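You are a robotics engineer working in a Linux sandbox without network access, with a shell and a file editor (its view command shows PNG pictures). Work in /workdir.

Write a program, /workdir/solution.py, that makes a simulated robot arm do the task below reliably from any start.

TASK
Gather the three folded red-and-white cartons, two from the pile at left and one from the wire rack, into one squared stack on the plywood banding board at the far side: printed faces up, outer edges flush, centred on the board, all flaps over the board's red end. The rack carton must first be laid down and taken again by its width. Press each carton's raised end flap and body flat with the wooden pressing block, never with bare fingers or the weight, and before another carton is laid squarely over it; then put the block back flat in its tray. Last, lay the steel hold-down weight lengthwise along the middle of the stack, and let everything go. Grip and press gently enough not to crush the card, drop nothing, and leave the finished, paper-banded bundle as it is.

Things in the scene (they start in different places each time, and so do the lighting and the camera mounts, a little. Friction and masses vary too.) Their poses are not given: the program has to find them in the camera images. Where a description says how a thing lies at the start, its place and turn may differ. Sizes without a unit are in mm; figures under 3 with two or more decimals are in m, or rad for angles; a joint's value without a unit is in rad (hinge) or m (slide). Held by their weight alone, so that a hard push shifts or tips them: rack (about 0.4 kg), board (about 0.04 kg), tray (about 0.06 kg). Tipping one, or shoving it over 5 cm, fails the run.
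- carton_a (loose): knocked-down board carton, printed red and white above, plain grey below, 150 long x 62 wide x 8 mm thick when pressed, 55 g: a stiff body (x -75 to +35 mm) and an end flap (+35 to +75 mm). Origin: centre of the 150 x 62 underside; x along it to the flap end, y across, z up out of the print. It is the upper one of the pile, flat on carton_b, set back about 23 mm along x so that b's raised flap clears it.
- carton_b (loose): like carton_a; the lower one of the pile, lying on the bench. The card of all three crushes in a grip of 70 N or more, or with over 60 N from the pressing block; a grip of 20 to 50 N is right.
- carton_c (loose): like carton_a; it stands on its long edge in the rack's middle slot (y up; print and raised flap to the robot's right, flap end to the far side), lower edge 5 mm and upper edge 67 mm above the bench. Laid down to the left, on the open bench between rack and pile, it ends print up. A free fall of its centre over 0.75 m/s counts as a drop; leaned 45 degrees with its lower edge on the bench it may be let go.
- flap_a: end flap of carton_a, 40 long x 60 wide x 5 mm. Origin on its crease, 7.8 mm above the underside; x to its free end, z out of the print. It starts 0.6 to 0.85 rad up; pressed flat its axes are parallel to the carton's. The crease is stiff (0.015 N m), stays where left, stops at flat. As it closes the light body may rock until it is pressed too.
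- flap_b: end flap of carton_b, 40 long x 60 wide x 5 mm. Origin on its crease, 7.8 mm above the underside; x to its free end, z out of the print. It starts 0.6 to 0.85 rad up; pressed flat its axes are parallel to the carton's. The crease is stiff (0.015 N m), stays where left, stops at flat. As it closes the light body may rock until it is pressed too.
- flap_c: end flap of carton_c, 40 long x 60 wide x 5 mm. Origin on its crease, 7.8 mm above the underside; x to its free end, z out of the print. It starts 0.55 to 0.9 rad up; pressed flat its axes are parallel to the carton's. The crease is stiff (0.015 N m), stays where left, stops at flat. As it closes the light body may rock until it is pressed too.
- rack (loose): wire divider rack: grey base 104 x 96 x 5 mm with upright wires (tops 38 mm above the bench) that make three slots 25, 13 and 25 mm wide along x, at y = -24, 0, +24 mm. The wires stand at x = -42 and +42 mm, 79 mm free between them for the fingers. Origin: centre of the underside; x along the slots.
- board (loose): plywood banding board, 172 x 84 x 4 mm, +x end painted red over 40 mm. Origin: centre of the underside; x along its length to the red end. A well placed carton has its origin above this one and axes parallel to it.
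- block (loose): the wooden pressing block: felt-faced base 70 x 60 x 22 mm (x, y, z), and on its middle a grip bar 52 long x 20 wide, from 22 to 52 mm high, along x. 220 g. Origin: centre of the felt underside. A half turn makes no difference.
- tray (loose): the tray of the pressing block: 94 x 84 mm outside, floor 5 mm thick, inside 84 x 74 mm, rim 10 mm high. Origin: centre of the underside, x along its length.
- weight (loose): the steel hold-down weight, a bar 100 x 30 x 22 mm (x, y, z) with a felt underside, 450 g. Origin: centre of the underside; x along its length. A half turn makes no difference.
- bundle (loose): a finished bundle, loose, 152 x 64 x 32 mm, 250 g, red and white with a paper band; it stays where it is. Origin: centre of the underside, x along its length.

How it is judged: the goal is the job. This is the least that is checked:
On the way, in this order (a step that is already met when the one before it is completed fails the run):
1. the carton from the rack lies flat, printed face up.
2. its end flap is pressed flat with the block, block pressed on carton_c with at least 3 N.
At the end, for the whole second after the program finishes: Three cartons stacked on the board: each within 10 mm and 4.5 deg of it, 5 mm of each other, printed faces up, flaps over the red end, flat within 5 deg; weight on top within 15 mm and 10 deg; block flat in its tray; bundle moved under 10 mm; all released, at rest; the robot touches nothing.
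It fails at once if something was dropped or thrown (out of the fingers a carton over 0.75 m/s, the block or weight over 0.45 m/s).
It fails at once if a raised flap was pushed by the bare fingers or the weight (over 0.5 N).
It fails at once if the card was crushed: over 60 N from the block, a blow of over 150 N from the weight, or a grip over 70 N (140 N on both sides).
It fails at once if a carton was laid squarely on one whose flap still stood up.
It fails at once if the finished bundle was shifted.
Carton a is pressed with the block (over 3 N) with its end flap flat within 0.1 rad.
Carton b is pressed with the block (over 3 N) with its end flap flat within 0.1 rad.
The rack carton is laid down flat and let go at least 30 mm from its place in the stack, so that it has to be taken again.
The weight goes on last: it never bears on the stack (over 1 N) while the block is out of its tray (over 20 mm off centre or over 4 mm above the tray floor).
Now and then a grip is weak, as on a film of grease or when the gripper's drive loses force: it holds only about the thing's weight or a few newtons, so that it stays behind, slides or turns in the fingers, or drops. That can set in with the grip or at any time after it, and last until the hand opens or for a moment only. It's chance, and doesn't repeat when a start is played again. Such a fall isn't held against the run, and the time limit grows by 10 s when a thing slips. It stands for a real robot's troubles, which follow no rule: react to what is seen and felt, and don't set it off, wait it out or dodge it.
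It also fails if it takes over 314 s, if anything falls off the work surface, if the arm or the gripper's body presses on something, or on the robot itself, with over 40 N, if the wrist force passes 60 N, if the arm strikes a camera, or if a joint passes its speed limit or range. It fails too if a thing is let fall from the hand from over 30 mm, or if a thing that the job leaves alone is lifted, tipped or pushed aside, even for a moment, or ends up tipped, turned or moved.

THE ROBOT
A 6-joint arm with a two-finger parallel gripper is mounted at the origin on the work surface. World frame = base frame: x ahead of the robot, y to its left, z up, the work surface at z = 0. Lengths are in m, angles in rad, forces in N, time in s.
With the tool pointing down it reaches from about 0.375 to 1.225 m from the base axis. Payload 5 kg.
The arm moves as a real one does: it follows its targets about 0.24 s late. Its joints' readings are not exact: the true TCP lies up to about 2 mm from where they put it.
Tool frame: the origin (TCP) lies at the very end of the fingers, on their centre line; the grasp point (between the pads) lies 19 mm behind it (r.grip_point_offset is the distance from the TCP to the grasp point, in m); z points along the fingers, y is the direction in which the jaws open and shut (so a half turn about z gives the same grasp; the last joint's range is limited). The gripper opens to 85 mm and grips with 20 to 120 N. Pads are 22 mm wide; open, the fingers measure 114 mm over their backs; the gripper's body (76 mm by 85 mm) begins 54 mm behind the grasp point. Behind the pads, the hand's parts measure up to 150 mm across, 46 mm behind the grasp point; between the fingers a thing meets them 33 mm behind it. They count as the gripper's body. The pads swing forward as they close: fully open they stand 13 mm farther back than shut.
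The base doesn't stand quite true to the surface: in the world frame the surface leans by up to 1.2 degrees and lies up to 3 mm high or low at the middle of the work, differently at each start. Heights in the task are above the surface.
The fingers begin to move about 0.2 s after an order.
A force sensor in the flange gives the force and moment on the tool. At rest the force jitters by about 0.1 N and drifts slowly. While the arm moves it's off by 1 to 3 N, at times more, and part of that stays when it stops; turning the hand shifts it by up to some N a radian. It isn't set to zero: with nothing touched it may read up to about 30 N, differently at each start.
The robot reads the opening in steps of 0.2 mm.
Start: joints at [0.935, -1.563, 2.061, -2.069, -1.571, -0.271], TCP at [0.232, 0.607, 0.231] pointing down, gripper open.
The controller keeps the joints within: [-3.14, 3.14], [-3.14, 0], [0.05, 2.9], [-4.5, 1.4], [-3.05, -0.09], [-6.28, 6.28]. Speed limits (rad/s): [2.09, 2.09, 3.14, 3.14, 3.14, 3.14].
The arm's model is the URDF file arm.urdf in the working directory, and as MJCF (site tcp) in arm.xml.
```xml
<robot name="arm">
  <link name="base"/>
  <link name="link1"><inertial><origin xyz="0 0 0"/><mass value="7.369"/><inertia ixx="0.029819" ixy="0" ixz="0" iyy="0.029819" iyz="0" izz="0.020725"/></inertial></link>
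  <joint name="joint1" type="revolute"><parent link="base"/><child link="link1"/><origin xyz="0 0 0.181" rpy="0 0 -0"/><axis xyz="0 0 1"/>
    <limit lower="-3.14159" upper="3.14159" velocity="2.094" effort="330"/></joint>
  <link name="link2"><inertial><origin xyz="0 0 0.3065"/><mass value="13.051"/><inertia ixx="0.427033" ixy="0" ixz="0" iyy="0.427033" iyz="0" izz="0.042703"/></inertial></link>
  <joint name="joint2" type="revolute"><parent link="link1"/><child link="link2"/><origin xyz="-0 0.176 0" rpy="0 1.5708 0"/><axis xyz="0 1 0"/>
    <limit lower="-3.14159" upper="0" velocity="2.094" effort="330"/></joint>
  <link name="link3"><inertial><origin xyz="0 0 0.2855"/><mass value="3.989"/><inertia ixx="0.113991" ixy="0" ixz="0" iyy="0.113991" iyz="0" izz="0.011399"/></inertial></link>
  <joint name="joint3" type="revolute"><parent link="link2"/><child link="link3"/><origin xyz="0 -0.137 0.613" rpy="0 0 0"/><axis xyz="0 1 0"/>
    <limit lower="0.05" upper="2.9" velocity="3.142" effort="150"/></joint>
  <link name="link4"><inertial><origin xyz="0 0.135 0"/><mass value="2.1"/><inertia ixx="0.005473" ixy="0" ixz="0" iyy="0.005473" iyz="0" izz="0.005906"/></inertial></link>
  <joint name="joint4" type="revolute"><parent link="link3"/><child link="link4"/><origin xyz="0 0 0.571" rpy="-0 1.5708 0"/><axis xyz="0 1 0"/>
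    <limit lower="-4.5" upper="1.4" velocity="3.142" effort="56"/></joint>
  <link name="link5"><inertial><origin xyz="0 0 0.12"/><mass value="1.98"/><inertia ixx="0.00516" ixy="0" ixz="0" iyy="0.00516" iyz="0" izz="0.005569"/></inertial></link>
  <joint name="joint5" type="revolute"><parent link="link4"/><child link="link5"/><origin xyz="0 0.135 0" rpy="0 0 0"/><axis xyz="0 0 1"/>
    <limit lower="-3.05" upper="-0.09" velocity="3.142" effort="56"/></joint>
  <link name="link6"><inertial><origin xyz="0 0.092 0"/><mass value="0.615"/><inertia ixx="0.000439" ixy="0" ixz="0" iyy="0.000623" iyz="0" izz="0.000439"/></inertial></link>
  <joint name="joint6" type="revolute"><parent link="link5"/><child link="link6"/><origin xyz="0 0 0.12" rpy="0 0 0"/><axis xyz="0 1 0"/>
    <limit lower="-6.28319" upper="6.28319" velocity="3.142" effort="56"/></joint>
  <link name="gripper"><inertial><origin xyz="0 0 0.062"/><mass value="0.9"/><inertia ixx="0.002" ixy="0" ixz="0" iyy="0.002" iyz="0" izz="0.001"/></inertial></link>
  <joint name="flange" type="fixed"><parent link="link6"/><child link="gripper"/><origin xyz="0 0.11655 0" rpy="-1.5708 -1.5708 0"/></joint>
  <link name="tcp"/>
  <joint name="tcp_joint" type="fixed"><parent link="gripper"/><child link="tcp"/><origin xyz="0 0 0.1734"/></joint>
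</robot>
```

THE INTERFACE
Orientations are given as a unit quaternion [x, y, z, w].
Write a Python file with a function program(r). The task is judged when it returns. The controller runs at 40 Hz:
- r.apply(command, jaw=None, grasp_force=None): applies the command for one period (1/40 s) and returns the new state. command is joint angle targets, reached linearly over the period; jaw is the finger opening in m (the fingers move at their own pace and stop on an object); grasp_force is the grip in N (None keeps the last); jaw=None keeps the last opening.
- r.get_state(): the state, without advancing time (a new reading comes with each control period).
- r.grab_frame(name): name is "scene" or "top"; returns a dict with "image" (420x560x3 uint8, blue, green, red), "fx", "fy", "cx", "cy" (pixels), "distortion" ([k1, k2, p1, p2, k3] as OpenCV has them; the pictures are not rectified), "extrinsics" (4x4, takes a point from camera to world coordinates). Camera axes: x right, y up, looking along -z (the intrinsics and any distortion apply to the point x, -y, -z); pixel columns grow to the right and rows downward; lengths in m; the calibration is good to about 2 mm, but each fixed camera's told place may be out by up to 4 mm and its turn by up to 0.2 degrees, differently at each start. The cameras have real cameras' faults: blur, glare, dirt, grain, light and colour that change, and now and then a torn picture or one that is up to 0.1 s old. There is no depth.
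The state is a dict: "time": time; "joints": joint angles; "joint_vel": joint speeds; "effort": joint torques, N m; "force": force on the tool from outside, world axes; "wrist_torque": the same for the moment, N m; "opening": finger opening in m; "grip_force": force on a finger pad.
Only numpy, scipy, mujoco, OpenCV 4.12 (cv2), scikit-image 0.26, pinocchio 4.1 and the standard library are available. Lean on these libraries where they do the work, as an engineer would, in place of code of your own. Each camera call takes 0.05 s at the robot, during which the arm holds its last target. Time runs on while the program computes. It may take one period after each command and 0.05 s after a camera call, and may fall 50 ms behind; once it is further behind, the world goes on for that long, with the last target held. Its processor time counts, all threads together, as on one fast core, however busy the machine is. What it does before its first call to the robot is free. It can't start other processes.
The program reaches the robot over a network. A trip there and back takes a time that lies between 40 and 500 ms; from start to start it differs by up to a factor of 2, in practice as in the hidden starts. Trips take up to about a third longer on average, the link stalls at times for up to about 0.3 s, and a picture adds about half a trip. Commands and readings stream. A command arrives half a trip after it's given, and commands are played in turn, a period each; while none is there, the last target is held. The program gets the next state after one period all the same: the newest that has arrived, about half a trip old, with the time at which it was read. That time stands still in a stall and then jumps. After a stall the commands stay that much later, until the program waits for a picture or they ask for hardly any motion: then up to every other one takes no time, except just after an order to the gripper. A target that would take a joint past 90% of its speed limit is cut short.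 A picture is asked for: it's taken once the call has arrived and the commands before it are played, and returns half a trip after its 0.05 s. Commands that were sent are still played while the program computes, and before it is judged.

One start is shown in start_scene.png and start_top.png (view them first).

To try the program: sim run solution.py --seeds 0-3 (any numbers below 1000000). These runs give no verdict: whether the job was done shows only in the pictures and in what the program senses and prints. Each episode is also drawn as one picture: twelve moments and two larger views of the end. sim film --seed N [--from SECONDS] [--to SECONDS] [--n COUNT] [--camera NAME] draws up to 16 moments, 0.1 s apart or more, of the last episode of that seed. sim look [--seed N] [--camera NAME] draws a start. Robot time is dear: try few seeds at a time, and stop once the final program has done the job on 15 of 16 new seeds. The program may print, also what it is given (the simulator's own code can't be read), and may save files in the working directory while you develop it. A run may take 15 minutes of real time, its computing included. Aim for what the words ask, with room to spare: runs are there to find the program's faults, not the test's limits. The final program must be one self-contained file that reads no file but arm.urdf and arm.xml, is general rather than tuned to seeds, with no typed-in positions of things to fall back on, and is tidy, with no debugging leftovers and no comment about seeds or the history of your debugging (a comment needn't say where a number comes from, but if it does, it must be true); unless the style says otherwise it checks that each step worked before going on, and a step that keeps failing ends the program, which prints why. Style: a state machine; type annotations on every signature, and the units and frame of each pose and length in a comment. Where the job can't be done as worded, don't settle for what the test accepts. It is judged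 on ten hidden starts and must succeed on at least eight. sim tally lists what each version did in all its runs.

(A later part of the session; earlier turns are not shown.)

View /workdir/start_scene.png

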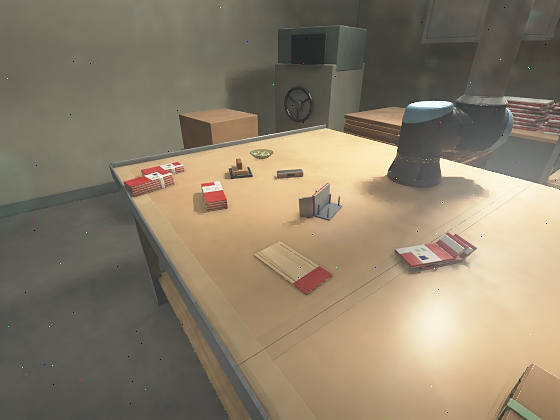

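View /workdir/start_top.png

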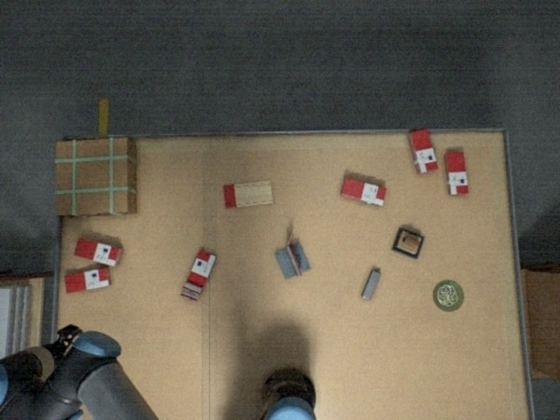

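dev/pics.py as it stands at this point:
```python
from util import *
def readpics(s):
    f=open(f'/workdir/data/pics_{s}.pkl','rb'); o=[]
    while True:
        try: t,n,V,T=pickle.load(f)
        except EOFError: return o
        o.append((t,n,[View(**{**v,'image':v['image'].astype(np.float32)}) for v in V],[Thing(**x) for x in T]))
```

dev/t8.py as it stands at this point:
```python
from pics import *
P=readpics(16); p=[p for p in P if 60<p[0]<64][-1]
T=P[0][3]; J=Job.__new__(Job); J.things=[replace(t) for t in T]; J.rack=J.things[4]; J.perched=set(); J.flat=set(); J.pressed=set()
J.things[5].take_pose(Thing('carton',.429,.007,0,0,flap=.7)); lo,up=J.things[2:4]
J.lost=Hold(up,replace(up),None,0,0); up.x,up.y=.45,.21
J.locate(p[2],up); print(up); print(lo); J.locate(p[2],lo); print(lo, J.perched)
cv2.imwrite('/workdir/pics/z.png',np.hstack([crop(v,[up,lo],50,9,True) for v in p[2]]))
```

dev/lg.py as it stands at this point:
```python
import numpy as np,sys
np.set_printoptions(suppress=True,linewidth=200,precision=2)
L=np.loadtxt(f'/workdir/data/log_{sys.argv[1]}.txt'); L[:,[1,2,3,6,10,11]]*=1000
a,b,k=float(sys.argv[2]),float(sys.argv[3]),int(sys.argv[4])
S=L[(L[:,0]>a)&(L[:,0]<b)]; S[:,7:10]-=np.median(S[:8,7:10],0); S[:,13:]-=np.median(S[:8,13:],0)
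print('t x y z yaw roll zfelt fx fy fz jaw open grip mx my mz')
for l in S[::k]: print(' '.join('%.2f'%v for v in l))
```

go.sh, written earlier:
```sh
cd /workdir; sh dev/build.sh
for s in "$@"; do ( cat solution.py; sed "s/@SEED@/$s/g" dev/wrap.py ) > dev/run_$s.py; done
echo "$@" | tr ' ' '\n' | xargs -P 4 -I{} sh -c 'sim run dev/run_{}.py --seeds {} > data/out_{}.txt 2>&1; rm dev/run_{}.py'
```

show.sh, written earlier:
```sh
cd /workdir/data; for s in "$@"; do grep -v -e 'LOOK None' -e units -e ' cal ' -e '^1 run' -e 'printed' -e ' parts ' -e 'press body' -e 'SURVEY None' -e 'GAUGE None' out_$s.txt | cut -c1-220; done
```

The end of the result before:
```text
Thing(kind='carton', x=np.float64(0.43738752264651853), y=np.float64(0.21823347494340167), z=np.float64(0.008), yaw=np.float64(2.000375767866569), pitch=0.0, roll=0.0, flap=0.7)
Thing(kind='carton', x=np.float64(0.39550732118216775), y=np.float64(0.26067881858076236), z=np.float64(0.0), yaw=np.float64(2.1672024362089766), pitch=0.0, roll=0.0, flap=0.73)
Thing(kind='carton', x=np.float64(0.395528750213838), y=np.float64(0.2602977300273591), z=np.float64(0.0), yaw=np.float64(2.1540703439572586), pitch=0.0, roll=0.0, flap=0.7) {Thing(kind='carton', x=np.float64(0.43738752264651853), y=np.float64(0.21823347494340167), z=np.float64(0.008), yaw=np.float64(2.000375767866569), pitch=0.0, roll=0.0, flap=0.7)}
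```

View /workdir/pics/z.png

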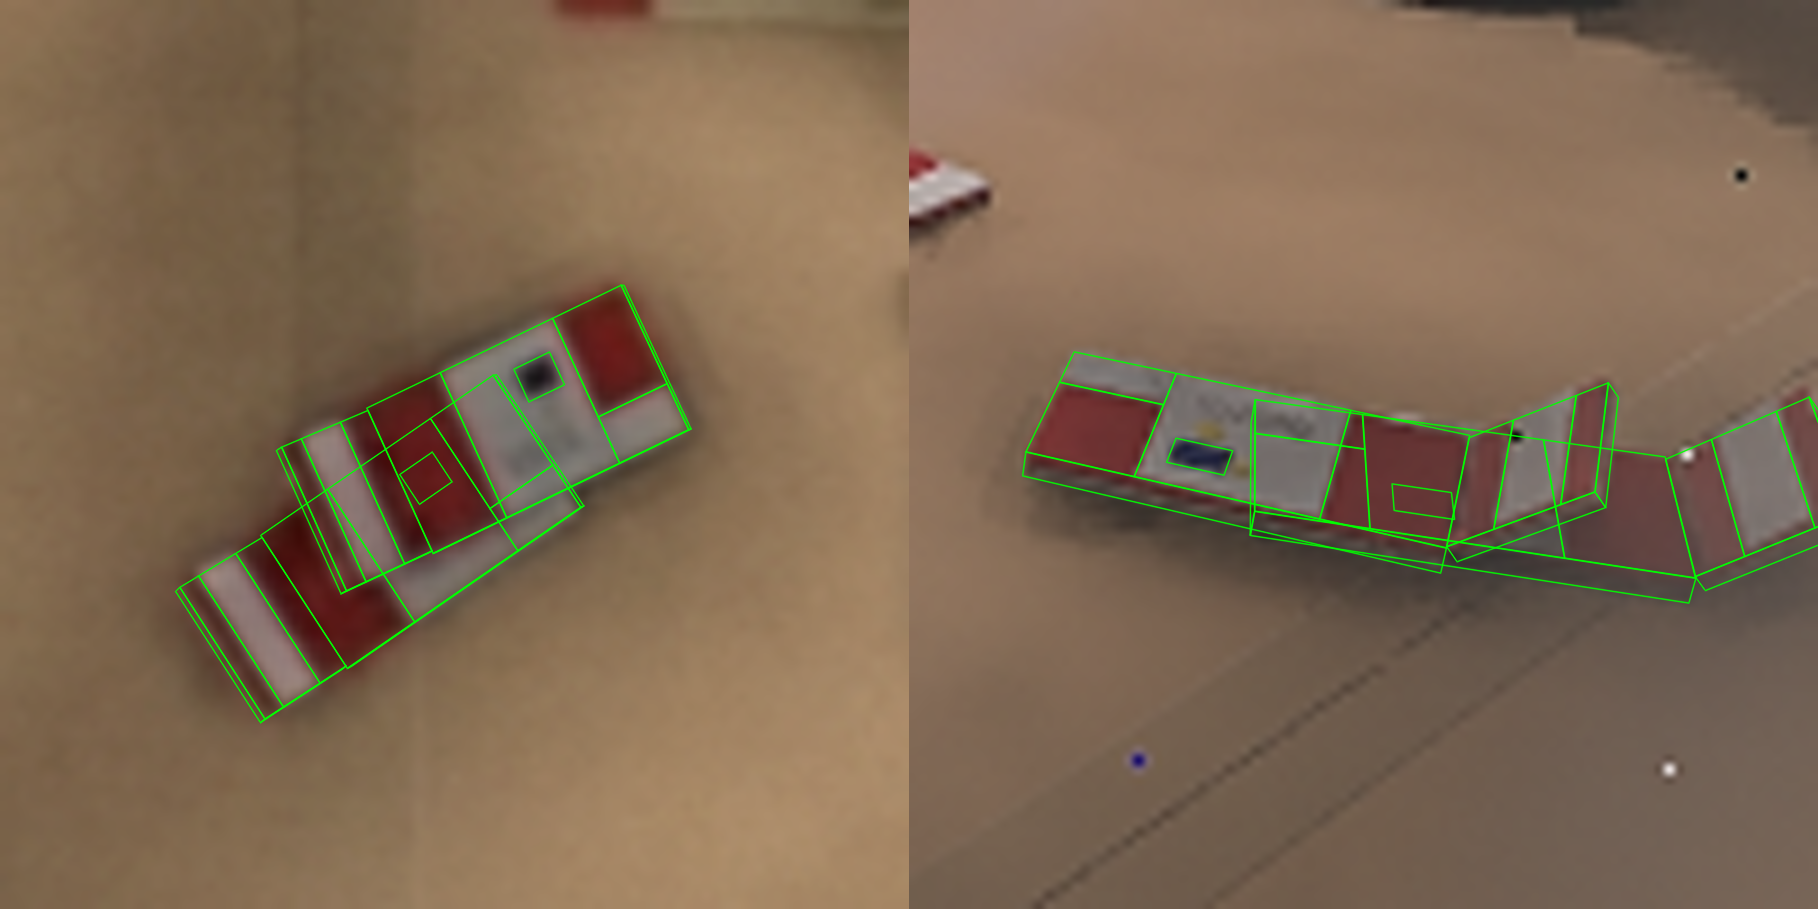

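```bash
cd /workdir/dev; 
printf "%s\n" "S=='STACK' and k is J.upper and d>0.008" "S=='PRESS' and d>0.006" > inj_18.txt
printf "%s\n" "S=='LAY_DOWN' and d>0.06" "S=='STACK' and k is J.rack_carton and near(J.board)<0.02" > inj_19.txt
printf "%s\n" "S=='STACK' and k is J.upper and d>0.05" "S=='RETURN_BLOCK' and near(J.tray)<0.02" > inj_20.txt
sh go.sh 16 18 19 20; sh show.sh 16 18 19 20 | grep -v -e ' touch [-0]'
```

```text
seed 16: ran (284.48 s, 6.51 s of it while the program computed)
  peaks (forces smoothed over 0.04 s; joint_speed as a share of its limit): {'wrist_N': 30.98, 'joint_speed': 0.74}
    13.3   touch 20.92
    19.6   touch 12.73
    28.0   touch 10.16
    29.2 LAY_DOWN carton(605.4 -79.3 36.0 y-13.4 p0.0 r90.0 f0.73)
    50.6   located carton(429.2 7.1 0.0 y-1.6 p0.0 r0.0 f0.70)
    50.6 STACK carton(407.5 243.3 8.0 y121.6 p0.0 r0.0 f0.80)
    57.8 INJECT S=='STACK' and k is J.upper and d>0.03
    STACK at 59 s: the thing slipped out of the fingers
    58.8 LET_GO None
    62.3   located carton(437.4 218.2 8.0 y114.6 p0.0 r0.0 f0.70)
    62.3   located carton(395.7 260.4 0.0 y123.5 p0.0 r0.0 f0.70)
    62.3 STACK carton(437.4 218.2 8.0 y114.6 p0.0 r0.0 f0.70)
    75.9   touch None
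    87.3   located carton(394.9 261.1 0.0 y123.3 p0.0 r0.0 f0.80)
    87.3   located carton(643.5 103.4 4.0 y87.0 p0.0 r0.0 f0.70)
    87.3 TAKE_BLOCK None
    93.6 PRESS carton(429.2 7.1 0.0 y-1.6 p0.0 r0.0 f0.70)
    113.3 PRESS carton(394.9 261.1 0.0 y123.3 p0.0 r0.0 f0.80)
    132.0 PRESS carton(643.5 103.4 4.0 y87.0 p0.0 r0.0 f0.70)
    146.4 RETURN_BLOCK None
    164.4   located block(444.2 -243.8 5.0 y83.5 p0.0 r0.0 f0.00)
    164.4   located carton(430.0 6.8 0.0 y-1.5 p0.0 r0.0 f0.00)
    164.4   located carton(395.4 261.4 0.0 y123.0 p0.0 r0.0 f0.00)
    164.4   located carton(644.2 103.3 4.0 y86.9 p0.0 r0.0 f0.00)
    164.4 STACK carton(644.2 103.3 4.0 y86.9 p0.0 r0.0 f0.00)
    180.0   located carton(642.7 103.3 4.0 y86.8 p0.0 r0.0 f0.00)
    180.0 STACK carton(395.4 261.4 0.0 y123.0 p0.0 r0.0 f0.00)
    195.6   located carton(642.9 102.5 12.0 y86.4 p0.0 r0.0 f0.00)
    195.6 STACK carton(430.0 6.8 0.0 y-1.5 p0.0 r0.0 f0.00)
    214.2   located carton(643.0 104.5 20.0 y86.3 p0.0 r0.0 f0.00)
    214.2 WEIGH_DOWN None
    WEIGH_DOWN at 222 s: the thing slipped out of the fingers
    222.2 LET_GO None
    225.5   located weight(555.6 -323.4 0.0 y99.6 p0.0 r0.0 f0.00)
    225.5   located carton(642.9 104.5 20.0 y86.3 p0.0 r0.0 f0.00)
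    225.5 WEIGH_DOWN None
    236.9 INJECT S=='WEIGH_DOWN' and near(J.board)<0.05
    WEIGH_DOWN at 238 s: the thing slipped out of the fingers
    237.8 LET_GO None
    241.3   located weight(692.6 100.0 0.0 y86.4 p0.0 r0.0 f0.00)
    241.3   located carton(638.0 104.7 20.0 y89.1 p0.0 r0.0 f0.00)
    241.3 STACK carton(638.0 104.7 20.0 y89.1 p0.0 r0.0 f0.00)
    249.0   touch None
    253.3   touch 4.00
    256.2   located carton(642.4 103.1 20.0 y86.2 p0.0 r0.0 f0.00)
    256.2 WEIGH_DOWN None
    265.1   touch 10.99
    WEIGH_DOWN at 268 s: no firm grip: 0 N at 26 mm
    267.6 LET_GO None
    271.3   located weight(692.6 100.0 0.0 y86.4 p0.0 r0.0 f0.00)
    271.3   located carton(642.6 103.3 20.0 y85.9 p0.0 r0.0 f0.00)
    271.3 WEIGH_DOWN None
    280.4   touch 10.99
    WEIGH_DOWN at 283 s: no firm grip: 0 N at 26 mm
    Stopped: WEIGH_DOWN failed 4 times in a row: no firm grip: 0 N at 26 mm
seed 16 drawn, picture: /workdir/pics/film_82_16.png
seed 18: stopped at 334.01 s: out of time (334.01 s, 6.08 s of it while the program computed)
  peaks (forces smoothed over 0.04 s; joint_speed as a share of its limit): {'wrist_N': 34.68, 'joint_speed': 0.78}
    15.4   touch 20.18
    23.0   touch 14.93
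    44.5   touch 17.99
    45.6 LAY_DOWN carton(468.9 -26.9 36.0 y-1.3 p0.0 r90.0 f0.73)
    67.3   located carton(457.0 158.0 0.0 y-1.9 p0.0 r0.0 f0.80)
    67.3 STACK carton(471.5 419.5 8.0 y-106.1 p0.0 r0.0 f0.63)
    75.9 INJECT S=='STACK' and k is J.upper and d>0.008
    STACK at 77 s: the thing slipped out of the fingers
    76.9 LET_GO None
    80.6   located carton(483.7 415.4 8.0 y-103.2 p0.0 r0.0 f0.60)
    80.6   located carton(466.9 399.8 0.0 y-105.9 p0.0 r0.0 f0.70)
    80.6 STACK carton(483.7 415.4 8.0 y-103.2 p0.0 r0.0 f0.60)
    93.2   touch None
    STACK at 95 s: the grip went weak
    94.7 LET_GO None
    LET_GO at 95 s: the thing slipped out of the fingers
    95.3 LET_GO None
    99.0   located carton(484.7 415.0 8.0 y-103.8 p0.0 r0.0 f0.60)
    99.0   located carton(467.3 399.7 0.0 y-106.4 p0.0 r0.0 f0.70)
    99.0 STACK carton(484.7 415.0 8.0 y-103.8 p0.0 r0.0 f0.60)
    108.5   touch None
    123.3   located carton(466.7 399.0 0.0 y-108.0 p0.0 r0.0 f0.60)
    123.3   located carton(625.6 3.7 4.0 y73.2 p0.0 r0.0 f0.50)
    123.3 TAKE_BLOCK None
    129.6 PRESS carton(457.0 158.0 0.0 y-1.9 p0.0 r0.0 f0.80)
    131.4 INJECT S=='PRESS' and d>0.006
    PRESS at 132 s: the thing slipped out of the fingers
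    132.4 LET_GO None
    135.3   located block(386.3 -262.2 5.0 y92.8 p0.0 r0.0 f0.00)
    135.3   located carton(457.1 157.7 0.0 y-2.3 p0.0 r0.0 f0.80)
    135.3 TAKE_BLOCK None
    155.8   touch None
    157.3 PRESS carton(457.1 157.7 0.0 y-2.3 p0.0 r0.0 f0.80)
    PRESS at 158 s: the grip went weak
    158.4 LET_GO None
    LET_GO at 158 s: the thing slipped out of the fingers
    158.4 LET_GO None
    161.3   located block(386.3 -262.2 5.0 y92.8 p0.0 r0.0 f0.00)
    161.3   located carton(457.2 157.7 0.0 y-2.3 p0.0 r0.0 f0.80)
    161.3 TAKE_BLOCK None
    181.1   touch None
    182.7 PRESS carton(457.2 157.7 0.0 y-2.3 p0.0 r0.0 f0.80)
    207.5 PRESS carton(466.7 399.0 0.0 y-108.0 p0.0 r0.0 f0.60)
    223.6 PRESS carton(625.6 3.7 4.0 y73.2 p0.0 r0.0 f0.50)
    240.4 RETURN_BLOCK None
    256.8   located block(384.2 -258.1 5.0 y91.9 p0.0 r0.0 f0.00)
    256.8   located carton(457.1 158.2 0.0 y-1.7 p0.0 r0.0 f0.00)
    256.8   located carton(467.2 398.9 0.0 y-107.6 p0.0 r0.0 f0.00)
    256.8   located carton(626.2 3.4 4.0 y73.1 p0.0 r0.0 f0.00)
    256.8 STACK carton(626.2 3.4 4.0 y73.1 p0.0 r0.0 f0.00)
    273.9   located carton(623.3 -0.2 4.0 y73.4 p0.0 r0.0 f0.00)
    273.9 STACK carton(467.2 398.9 0.0 y-107.6 p0.0 r0.0 f0.00)
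    293.6   located carton(623.3 -0.2 12.0 y73.2 p0.0 r0.0 f0.00)
    293.6 STACK carton(457.1 158.2 0.0 y-1.7 p0.0 r0.0 f0.00)
    312.9   located carton(623.4 -1.2 20.0 y73.0 p0.0 r0.0 f0.00)
    312.9 WEIGH_DOWN None
seed 18 drawn, picture: /workdir/pics/film_83_18.png
seed 19: stopped at 63.25 s: the arm or the gripper's body pressed on something with over 40 N (gripper body/arm wrist3 on carton_c_c0) (63.25 s, 3.91 s of it while the program computed)
  peaks (forces smoothed over 0.04 s; joint_speed as a share of its limit): {'wrist_N': 99.12, 'joint_speed': 0.93}
    15.7   touch 16.98
    23.7   touch 15.79
    45.3   touch 17.74
    46.4 LAY_DOWN carton(542.2 -15.5 36.0 y-0.7 p0.0 r90.0 f0.73)
    53.0 INJECT S=='LAY_DOWN' and d>0.06
    LAY_DOWN at 54 s: the thing slipped out of the fingers
    54.0 LET_GO None
    57.0   located carton(543.6 -5.3 34.0 y-13.8 p0.0 r196.7 f0.73)
    57.0 LAY_DOWN carton(543.6 -5.3 34.0 y-13.8 p0.0 r196.7 f0.73)
seed 19 drawn, picture: /workdir/pics/film_85_19.png
seed 20: stopped at 334.01 s: out of time (334.01 s, 6.55 s of it while the program computed)
  peaks (forces smoothed over 0.04 s; joint_speed as a share of its limit): {'wrist_N': 33.22, 'joint_speed': 0.69}
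    14.9   touch 17.81
    21.5   touch 12.41
    33.1   touch 15.92
    34.1 LAY_DOWN carton(610.9 -96.0 36.0 y6.8 p0.0 r90.0 f0.73)
    54.5   located carton(486.7 124.7 0.0 y-1.7 p0.0 r0.0 f0.60)
    54.5 STACK carton(555.0 334.4 8.0 y1.0 p0.0 r0.0 f0.74)
    62.6 INJECT S=='STACK' and k is J.upper and d>0.05
    STACK at 64 s: the thing slipped out of the fingers
    63.6 LET_GO None
    66.8   located carton(592.0 285.0 8.6 y18.4 p-4.7 r4.5 f0.60)
    66.8   located carton(575.9 336.4 0.0 y3.1 p0.0 r0.0 f0.60)
    66.8 STACK carton(592.0 285.0 8.6 y18.4 p-4.7 r4.5 f0.60)
    79.0   touch None
    STACK at 81 s: the grip went weak
    80.8 LET_GO None
    LET_GO at 81 s: the thing slipped out of the fingers
    81.1 LET_GO None
    84.7   located carton(590.2 284.1 8.6 y18.8 p-4.7 r4.5 f0.60)
    84.7   located carton(576.1 336.5 0.0 y3.3 p0.0 r0.0 f0.60)
    84.7 STACK carton(590.2 284.1 8.6 y18.8 p-4.7 r4.5 f0.60)
    94.4   touch None
    102.4   touch 2.37
    105.5   located carton(576.1 336.5 0.0 y3.6 p0.0 r0.0 f0.60)
    105.5   located carton(656.2 80.3 4.0 y77.3 p0.0 r0.0 f0.70)
    105.5 TAKE_BLOCK None
    111.9 PRESS carton(486.7 124.7 0.0 y-1.7 p0.0 r0.0 f0.60)
    131.5 PRESS carton(576.1 336.5 0.0 y3.6 p0.0 r0.0 f0.60)
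    146.1 PRESS carton(656.2 80.3 4.0 y77.3 p0.0 r0.0 f0.70)
    161.4 RETURN_BLOCK None
    166.2 INJECT S=='RETURN_BLOCK' and near(J.tray)<0.02
    RETURN_BLOCK at 167 s: the thing slipped out of the fingers
    167.2 LET_GO None
    170.5   located block(566.9 -372.4 5.0 y74.1 p0.0 r0.0 f0.00)
    170.5   located carton(487.3 124.5 0.0 y-1.8 p0.0 r0.0 f0.00)
    170.5   located carton(577.2 336.6 0.0 y3.5 p0.0 r0.0 f0.00)
    170.5   located carton(657.2 79.7 4.0 y77.6 p0.0 r0.0 f0.00)
    170.5 TAKE_BLOCK None
    184.3   touch None
    185.8 RETURN_BLOCK None
    196.2   located block(553.9 -372.5 5.0 y78.0 p0.0 r0.0 f0.00)
    196.2 STACK carton(657.2 79.7 4.0 y77.6 p0.0 r0.0 f0.00)
    212.3   located carton(655.3 83.7 4.0 y77.6 p0.0 r0.0 f0.00)
    212.3 STACK carton(577.2 336.6 0.0 y3.5 p0.0 r0.0 f0.00)
    229.5   located carton(655.0 83.3 12.0 y77.9 p0.0 r0.0 f0.00)
    229.5 STACK carton(487.3 124.5 0.0 y-1.8 p0.0 r0.0 f0.00)
    244.9   located carton(655.4 83.8 20.0 y77.6 p0.0 r0.0 f0.00)
    244.9 WEIGH_DOWN None
    265.2   located weight(655.5 86.3 28.0 y77.6 p0.0 r0.0 f0.00)
    265.2   located carton(658.7 84.7 20.0 y75.4 p0.0 r0.0 f0.00)
    265.2 CLEAR_AWAY weight(655.5 86.3 28.0 y77.6 p0.0 r0.0 f0.00)
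    285.9   located weight(437.2 -311.2 0.0 y45.6 p0.0 r0.0 f0.00)
    285.9 STACK carton(658.7 84.7 20.0 y75.4 p0.0 r0.0 f0.00)
    STACK at 293 s: the grip went weak
    293.2 LET_GO None
    LET_GO at 294 s: the thing slipped out of the fingers
    293.8 LET_GO None
    297.4   located carton(658.4 83.2 20.0 y75.2 p0.0 r0.0 f0.00)
    297.4 STACK carton(658.4 83.2 20.0 y75.2 p0.0 r0.0 f0.00)
    311.3   located carton(655.3 83.7 20.0 y77.5 p0.0 r0.0 f0.00)
    311.3 WEIGH_DOWN None
    331.0   located weight(655.5 87.2 28.0 y78.2 p0.0 r0.0 f0.00)
    331.0   located carton(658.0 84.5 20.0 y75.6 p0.0 r0.0 f0.00)
    331.0 CLEAR_AWAY weight(655.5 87.2 28.0 y78.2 p0.0 r0.0 f0.00)
seed 20 drawn, picture: /workdir/pics/film_84_20.png
```

```bash
cd /workdir/dev; cat > t8.py <<'E'
from pics import *
P=readpics(19); p=P[-1]
a=np.hstack([crop(v,p[3],50,7,False) for v in p[2]])
P=readpics(20); p=[p for p in P if 264<p[0]<266][-1]
b=np.hstack([crop(v,p[3],50,7,True) for v in p[2]])
cv2.imwrite('/workdir/pics/z.png',np.vstack([a,b]))
E
python t8.py; python lg.py 20 250 263 6; python lg.py 19 50 54.5 6
```

View /workdir/pics/z.png

```text
t x y z yaw roll zfelt fx fy fz jaw open grip mx my mz
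250.02 442.74 -294.70 101.06 0.82 0.00 116.38 -0.13 0.01 -0.23 52.00 51.98 0.00 0.01 -0.01 -0.01
250.17 440.26 -306.62 100.18 0.81 0.00 111.54 -1.02 -1.01 -0.73 52.00 51.98 0.00 -0.03 0.00 0.00
250.31 439.75 -309.07 100.00 0.81 0.00 107.70 -1.26 -0.34 -1.80 52.00 51.98 0.00 -0.07 0.01 0.02
250.43 439.75 -309.08 98.77 0.81 0.00 104.91 0.96 -0.67 -1.00 52.00 51.98 0.00 -0.08 0.02 0.03
250.55 439.75 -309.08 89.77 0.81 0.00 102.90 0.84 -1.73 -0.17 52.00 51.98 0.00 -0.09 0.02 0.04
250.73 439.75 -309.08 71.31 0.81 0.00 101.00 -0.55 -0.04 -1.38 52.00 51.98 0.00 -0.06 0.02 0.04
250.90 439.75 -309.08 47.97 0.81 0.00 100.21 -0.80 -1.10 -1.70 52.00 51.98 0.00 -0.00 -0.00 0.03
251.04 439.75 -309.08 26.88 0.81 0.00 98.56 -0.11 -0.01 -1.58 52.00 51.98 0.00 0.04 -0.01 0.04
251.22 439.75 -309.08 14.02 0.81 0.00 89.24 -0.63 0.09 -0.59 52.00 51.98 0.00 0.03 -0.02 0.04
251.33 439.75 -309.08 10.55 0.81 0.00 77.07 -2.23 -0.31 0.51 52.00 51.98 0.00 0.03 -0.01 0.02
251.50 439.75 -309.08 10.53 0.81 0.00 54.21 0.27 -0.66 -1.43 52.00 51.98 0.00 0.04 -0.02 0.04
251.63 439.75 -309.08 10.53 0.81 0.00 36.10 0.71 -0.25 -0.84 52.00 51.98 0.00 0.04 -0.01 0.04
251.82 439.75 -309.08 10.53 0.81 0.00 18.77 0.05 -0.25 -1.20 45.00 51.98 0.00 0.03 -0.02 0.04
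251.97 439.75 -309.08 10.53 0.81 0.00 12.99 -0.14 -0.22 -0.83 34.50 51.98 0.00 0.03 -0.01 0.03
252.12 439.75 -309.08 10.53 0.81 0.00 11.20 -0.48 0.00 -0.57 26.00 51.98 0.00 0.03 -0.01 0.04
252.26 439.75 -309.08 10.53 0.81 0.00 10.72 -0.27 -0.32 -0.49 26.00 51.98 0.00 0.03 -0.02 0.04
252.40 439.75 -309.08 10.53 0.81 0.00 10.58 -0.02 -0.31 -0.91 26.00 44.72 0.00 0.03 -0.01 0.04
252.57 439.75 -309.08 10.53 0.81 0.00 10.54 -0.24 -0.25 -0.58 26.00 33.14 0.00 0.04 -0.01 0.04
252.71 439.75 -309.08 10.65 0.81 0.00 10.66 -1.11 1.47 4.36 26.00 29.28 22.68 0.46 0.36 0.07
252.85 439.75 -309.08 16.09 0.81 0.00 10.66 -1.62 1.24 4.26 26.00 29.28 22.67 0.43 0.32 0.07
252.97 439.75 -309.08 30.20 0.81 0.00 10.66 -1.55 1.41 4.27 26.00 29.28 22.67 0.44 0.33 0.07
253.16 439.75 -309.08 45.29 0.81 0.00 10.66 -1.53 1.18 4.43 26.00 29.28 22.67 0.44 0.32 0.07
253.31 439.75 -309.08 52.57 0.81 0.00 10.85 -0.22 -0.45 -4.97 26.00 29.28 21.91 0.04 0.01 0.04
253.42 439.75 -309.08 53.03 0.81 0.00 13.08 -0.23 -0.42 -5.49 26.00 29.28 21.92 0.03 -0.00 0.04
253.57 439.75 -309.08 53.03 0.81 0.00 22.71 -0.29 -0.67 -6.32 26.00 29.28 21.93 0.04 0.00 0.03
253.76 439.75 -309.08 53.03 0.81 0.00 38.77 0.23 -0.63 -5.78 26.00 29.28 21.93 0.05 0.00 0.04
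253.92 439.75 -309.06 53.03 0.81 0.00 48.21 -0.49 -0.19 -5.39 26.00 29.28 21.94 0.04 0.00 0.04
254.06 439.76 -307.84 53.03 0.81 0.00 51.39 -0.23 -0.09 -5.64 26.00 29.28 21.94 0.05 0.00 0.04
254.20 439.80 -302.90 53.03 0.82 0.00 52.39 -0.10 -0.48 -5.61 26.00 29.28 21.93 0.04 -0.00 0.04
254.35 439.87 -292.43 53.03 0.83 0.00 52.68 -0.18 -0.70 -5.79 26.00 29.28 21.93 0.04 -0.00 0.04
254.52 439.93 -275.38 53.03 0.84 0.00 52.77 -0.52 -0.53 -5.48 26.00 29.28 21.93 0.02 0.01 0.04
254.65 439.98 -251.37 53.03 0.87 0.00 52.80 -0.32 -0.60 -5.88 26.00 29.28 21.93 0.00 0.00 0.03
254.82 440.00 -220.60 53.03 0.90 0.00 52.81 -0.22 -1.50 -4.56 26.00 29.28 21.93 -0.06 0.00 0.03
254.95 440.00 -183.78 53.03 0.94 0.00 52.83 -0.61 -1.99 -5.27 26.00 29.28 21.93 -0.06 0.01 0.02
255.12 440.00 -141.99 53.03 0.98 0.00 52.84 -0.23 -1.16 -4.57 26.00 29.28 21.93 -0.08 -0.01 0.01
255.23 440.22 -96.62 53.03 1.03 0.00 52.89 -0.38 -1.47 -5.42 26.00 29.28 21.93 -0.07 0.00 0.02
255.41 443.39 -49.41 53.03 1.07 0.00 52.94 -1.88 -1.33 -5.86 26.00 29.28 21.93 -0.06 -0.00 0.01
255.57 458.95 -4.66 53.03 1.12 0.00 52.97 -1.24 -0.79 -7.04 26.00 29.28 21.93 -0.04 0.00 0.02
255.72 487.07 31.81 53.03 1.17 0.00 52.97 -1.19 -0.90 -5.09 26.00 29.28 21.93 -0.02 -0.00 -0.01
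255.82 520.60 58.78 53.03 1.21 0.00 52.94 -1.35 -1.02 -6.80 26.00 29.28 21.93 -0.01 0.02 -0.00
256.00 556.00 73.80 53.03 1.25 0.00 52.81 -2.99 -1.47 -4.18 26.00 29.28 21.93 0.06 0.14 -0.03
256.12 588.40 78.98 53.03 1.29 0.00 52.80 -1.81 -0.68 -5.51 26.00 29.28 21.93 0.13 0.17 -0.04
256.31 614.64 80.49 53.03 1.31 0.00 53.20 -1.80 0.05 -4.84 26.00 29.28 21.93 0.15 0.11 -0.05
256.44 633.95 81.51 53.03 1.33 0.00 53.45 -1.52 1.36 -5.92 26.00 29.28 21.93 0.20 -0.04 -0.07
256.58 646.47 82.51 53.03 1.34 0.00 53.43 -3.63 0.36 -4.52 26.00 29.28 21.92 0.17 0.03 -0.07
256.76 653.02 83.31 53.03 1.35 0.00 53.35 -2.83 0.30 -5.66 26.00 29.28 21.93 0.12 -0.05 -0.08
256.88 655.18 83.70 53.03 1.35 0.00 53.22 -2.62 -1.82 -4.67 26.00 29.28 21.93 0.08 -0.08 -0.08
257.06 655.34 83.74 52.96 1.35 0.00 53.01 -1.86 -0.31 -5.98 26.00 29.28 21.93 0.05 -0.10 -0.08
257.07 655.34 83.74 51.16 1.35 0.00 53.00 -2.13 0.09 -6.25 26.00 29.28 21.93 0.05 -0.08 -0.08
257.36 655.34 83.74 50.03 1.35 0.00 52.81 -3.20 -0.90 -4.42 26.00 29.28 21.93 0.04 -0.07 -0.09
257.50 655.34 83.74 50.03 1.35 0.00 52.77 -2.18 -0.85 -5.14 26.00 29.28 21.93 0.04 -0.04 -0.09
257.60 655.34 83.74 50.03 1.35 0.00 52.74 -2.92 -0.41 -5.47 26.00 29.28 21.93 0.04 -0.02 -0.09
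257.81 655.34 83.74 50.03 1.35 0.00 51.75 -2.96 -0.63 -5.57 26.00 29.28 21.93 0.03 -0.01 -0.10
257.97 655.34 83.74 49.43 1.35 0.00 50.42 -3.08 -0.71 -5.66 26.00 29.28 21.93 0.04 0.01 -0.09
258.10 655.34 83.74 48.71 1.35 0.00 49.96 -3.04 -0.40 -5.32 26.00 29.28 21.93 0.04 0.01 -0.09
258.26 655.34 83.74 48.21 1.35 0.00 49.79 -2.89 -0.50 -5.14 26.00 29.28 21.93 0.04 0.01 -0.09
258.42 655.34 83.74 48.07 1.35 0.00 49.60 -2.80 -0.65 -5.21 26.00 29.28 21.93 0.04 0.01 -0.09
258.53 655.34 83.74 47.62 1.35 0.00 49.22 -2.38 -0.50 -5.78 26.00 29.28 21.93 0.04 -0.01 -0.09
258.70 655.34 83.74 47.08 1.35 0.00 48.52 -2.12 -0.23 -5.60 26.00 29.28 21.93 0.04 -0.00 -0.09
258.87 655.34 83.74 46.51 1.35 0.00 48.05 -2.33 -0.43 -4.92 26.00 29.28 21.93 0.04 -0.01 -0.09
258.99 655.34 83.74 46.27 1.35 0.00 47.81 -2.70 -0.51 -5.49 26.00 29.28 21.93 0.04 0.00 -0.09
259.16 655.34 83.74 45.80 1.35 0.00 47.35 -2.26 -0.91 -5.57 26.00 29.28 21.93 0.04 0.00 -0.09
259.28 655.34 83.74 45.38 1.35 0.00 46.88 -2.37 -0.74 -4.90 26.00 29.28 21.93 0.04 -0.01 -0.09
259.47 655.34 83.74 44.79 1.35 0.00 46.30 -1.81 -0.28 -5.28 26.00 29.28 21.93 0.04 -0.01 -0.08
259.61 655.34 83.74 44.43 1.35 0.00 45.96 -2.02 -0.33 -4.82 26.00 29.28 21.93 0.03 -0.02 -0.08
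259.76 655.34 83.74 44.01 1.35 0.00 45.56 -1.95 -0.31 -4.99 26.00 29.28 21.93 0.03 -0.02 -0.08
259.88 655.34 83.74 43.69 1.35 0.00 45.21 -2.22 -0.25 -4.55 26.00 29.28 21.93 0.04 -0.02 -0.08
260.04 655.34 83.74 43.18 1.35 0.00 44.69 -2.26 0.07 -4.65 26.00 29.28 21.93 0.03 -0.02 -0.08
260.21 655.34 83.74 42.67 1.35 0.00 44.20 -1.89 -0.71 -4.50 26.00 29.28 21.93 0.02 -0.02 -0.08
260.37 655.34 83.74 42.29 1.35 0.00 43.80 -1.96 -0.44 -4.68 26.00 29.28 21.93 0.04 -0.01 -0.09
260.50 655.34 83.74 41.93 1.35 0.00 43.46 -2.10 -0.57 -4.74 26.00 29.28 21.93 0.03 -0.01 -0.09
260.66 655.34 83.74 41.44 1.35 0.00 42.94 -2.34 -0.61 -4.67 26.00 29.28 21.93 0.03 -0.02 -0.09
260.81 655.34 83.74 40.96 1.35 0.00 42.49 -2.13 -0.78 -4.47 26.00 29.28 21.93 0.03 -0.01 -0.09
260.93 655.34 83.74 40.60 1.35 0.00 42.12 -2.33 -0.65 -4.88 26.00 29.28 21.93 0.04 -0.01 -0.09
261.11 655.34 83.74 40.14 1.35 0.00 41.66 -2.15 -0.48 -4.83 26.00 29.28 21.93 0.03 -0.02 -0.09
261.26 655.34 83.74 39.69 1.35 0.00 41.22 -2.56 -1.11 -4.87 26.00 29.28 21.93 0.03 -0.02 -0.09
261.38 655.34 83.74 39.32 1.35 0.00 40.84 -1.89 -0.57 -5.13 26.00 29.28 21.93 0.03 -0.01 -0.09
261.50 655.34 83.74 38.97 1.35 0.00 40.51 -2.07 -0.53 -5.08 26.00 29.28 21.93 0.03 -0.01 -0.09
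261.72 655.34 83.74 38.73 1.35 0.00 39.88 -2.29 -0.70 -4.71 26.00 29.28 21.93 0.03 -0.02 -0.09
261.86 655.34 83.74 38.73 1.35 0.00 39.52 -2.18 -0.31 -4.84 26.00 29.28 21.93 0.03 -0.01 -0.08
262.02 655.34 83.74 38.46 1.35 0.00 39.09 -2.35 -0.94 -4.74 26.00 29.28 21.93 0.04 -0.01 -0.09
262.16 655.34 83.74 38.09 1.35 0.00 38.74 -2.13 -0.70 -4.73 26.00 29.28 21.94 0.03 -0.01 -0.09
262.31 655.34 83.74 37.86 1.35 0.00 38.55 -2.99 -0.77 -3.26 26.00 29.28 22.10 0.03 0.18 -0.09
262.47 655.34 83.74 38.69 1.35 0.00 38.51 -4.56 -0.59 -0.30 26.00 29.28 22.42 0.06 0.68 -0.11
262.61 655.34 83.74 38.69 1.35 0.00 38.45 -5.88 -0.32 3.84 39.78 29.28 22.85 0.11 1.04 -0.10
262.73 655.34 83.74 38.69 1.35 0.00 38.39 -7.48 0.18 8.35 50.28 29.28 23.28 0.17 1.44 -0.11
262.87 655.34 83.74 38.69 1.35 0.00 38.35 -8.69 0.33 11.64 52.00 29.28 23.62 0.21 1.75 -0.11
t x y z yaw roll zfelt fx fy fz jaw open grip mx my mz
50.01 532.14 -19.35 52.00 -0.01 0.00 58.47 -1.01 0.13 0.92 21.75 34.05 0.00 0.00 -0.01 -0.00
50.17 532.14 -19.35 52.00 -0.01 0.00 53.64 0.47 -0.01 -0.23 11.25 34.05 0.00 0.01 0.00 -0.00
50.32 532.14 -19.35 52.00 -0.01 0.00 52.48 0.13 -0.43 0.62 4.00 34.05 0.00 -0.01 -0.00 -0.00
50.44 532.14 -19.35 52.00 -0.01 0.00 52.16 0.05 -0.65 0.14 4.00 32.01 0.00 0.00 0.00 -0.00
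50.61 532.14 -19.35 52.00 -0.01 0.00 52.04 0.04 -0.31 0.13 4.00 20.43 0.00 -0.00 -0.00 -0.00
50.77 532.14 -19.35 52.00 -0.01 0.00 52.01 0.11 -0.38 0.21 4.00 10.90 0.01 -0.00 -0.01 -0.00
50.91 532.14 -19.35 52.11 -0.01 0.00 52.05 -0.81 -0.64 2.53 4.00 7.26 22.15 0.06 0.19 0.01
51.07 532.14 -19.35 54.34 -0.01 0.00 52.06 -0.22 -0.29 2.18 4.00 7.26 22.15 0.08 0.18 0.02
51.22 532.14 -19.35 60.48 -0.01 0.00 52.06 -0.66 -0.08 1.87 4.00 7.26 22.14 0.09 0.18 0.01
51.34 532.14 -19.35 69.73 -0.01 0.00 52.06 -0.37 -0.40 2.12 4.00 7.26 22.14 0.08 0.17 0.02
51.52 532.14 -19.35 79.72 -0.01 0.00 52.35 0.03 -0.54 -0.92 4.00 7.26 21.95 -0.01 -0.00 0.00
51.67 532.14 -19.35 87.79 -0.01 0.00 54.67 -0.44 -0.82 -1.29 4.00 7.26 21.96 -0.01 -0.02 0.00
51.77 532.14 -19.35 92.12 -0.01 0.00 57.98 0.02 -0.75 -1.64 4.00 7.26 21.96 -0.01 -0.02 -0.00
51.77 532.14 -19.35 93.00 -0.01 0.00 57.98 0.02 -0.75 -1.64 4.00 7.26 21.96 -0.01 -0.02 -0.00
52.07 532.14 -19.35 93.00 -0.01 0.00 74.62 -0.10 -0.37 -1.76 4.00 7.26 21.96 -0.01 -0.02 -0.00
52.23 532.14 -19.35 93.00 -0.01 0.00 82.01 -0.23 0.13 -1.05 4.00 7.26 21.96 -0.01 -0.01 -0.01
52.37 532.14 -19.35 93.00 -0.01 0.00 85.45 0.29 0.10 -1.33 4.00 7.26 21.96 -0.00 -0.01 -0.00
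52.58 531.96 -17.83 93.05 -0.01 -0.01 90.65 -0.17 -0.24 -0.85 4.00 7.26 21.96 -0.01 -0.02 0.00
52.72 530.87 -9.03 93.35 -0.01 -0.04 92.22 0.99 0.05 -1.31 4.00 7.26 21.96 -0.00 -0.01 -0.01
52.87 528.56 9.72 93.99 -0.01 -0.13 92.75 0.03 -0.38 -1.37 4.00 7.26 21.96 -0.01 -0.01 -0.00
53.02 525.17 37.29 94.93 -0.01 -0.25 92.93 -0.08 -0.80 -0.98 4.00 7.26 21.96 -0.05 -0.02 -0.00
53.17 521.14 69.96 96.04 -0.01 -0.39 93.06 0.42 -1.60 -0.53 10.00 7.26 21.95 -0.07 -0.03 0.00
53.32 517.11 102.71 97.16 -0.00 -0.53 93.25 -0.49 -1.52 -0.29 10.00 7.26 21.95 -0.03 -0.03 0.01
53.48 513.68 130.53 98.11 -0.00 -0.66 93.42 0.35 -2.11 -0.11 4.00 7.26 21.96 0.14 -0.02 0.01
53.56 511.33 149.62 98.76 -0.00 -0.74 93.49 -0.28 -0.04 0.95 4.00 7.26 21.96 0.29 -0.03 0.01
53.76 510.21 158.73 99.07 -0.00 -0.78 94.33 0.52 -1.97 -1.57 4.00 9.99 0.00 0.64 -0.04 0.02
53.91 510.00 160.41 99.13 -0.00 -0.79 95.25 -0.80 -0.12 0.62 4.00 9.99 0.00 0.94 -0.04 0.01
54.08 510.00 160.41 99.08 0.00 -0.79 96.54 1.35 -0.04 -0.03 7.59 4.09 0.00 1.23 -0.03 0.01
54.21 510.00 160.41 99.08 0.00 -0.79 97.57 0.64 -0.33 -1.53 18.09 4.09 0.00 1.39 -0.02 0.02
54.38 510.00 160.41 99.08 0.00 -0.79 98.53 1.04 0.49 -0.48 26.00 4.09 0.00 1.46 -0.00 0.01
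54.48 510.00 160.41 99.08 0.00 -0.79 98.80 0.95 -0.17 -1.05 26.00 4.09 0.00 1.44 -0.00 0.01
```

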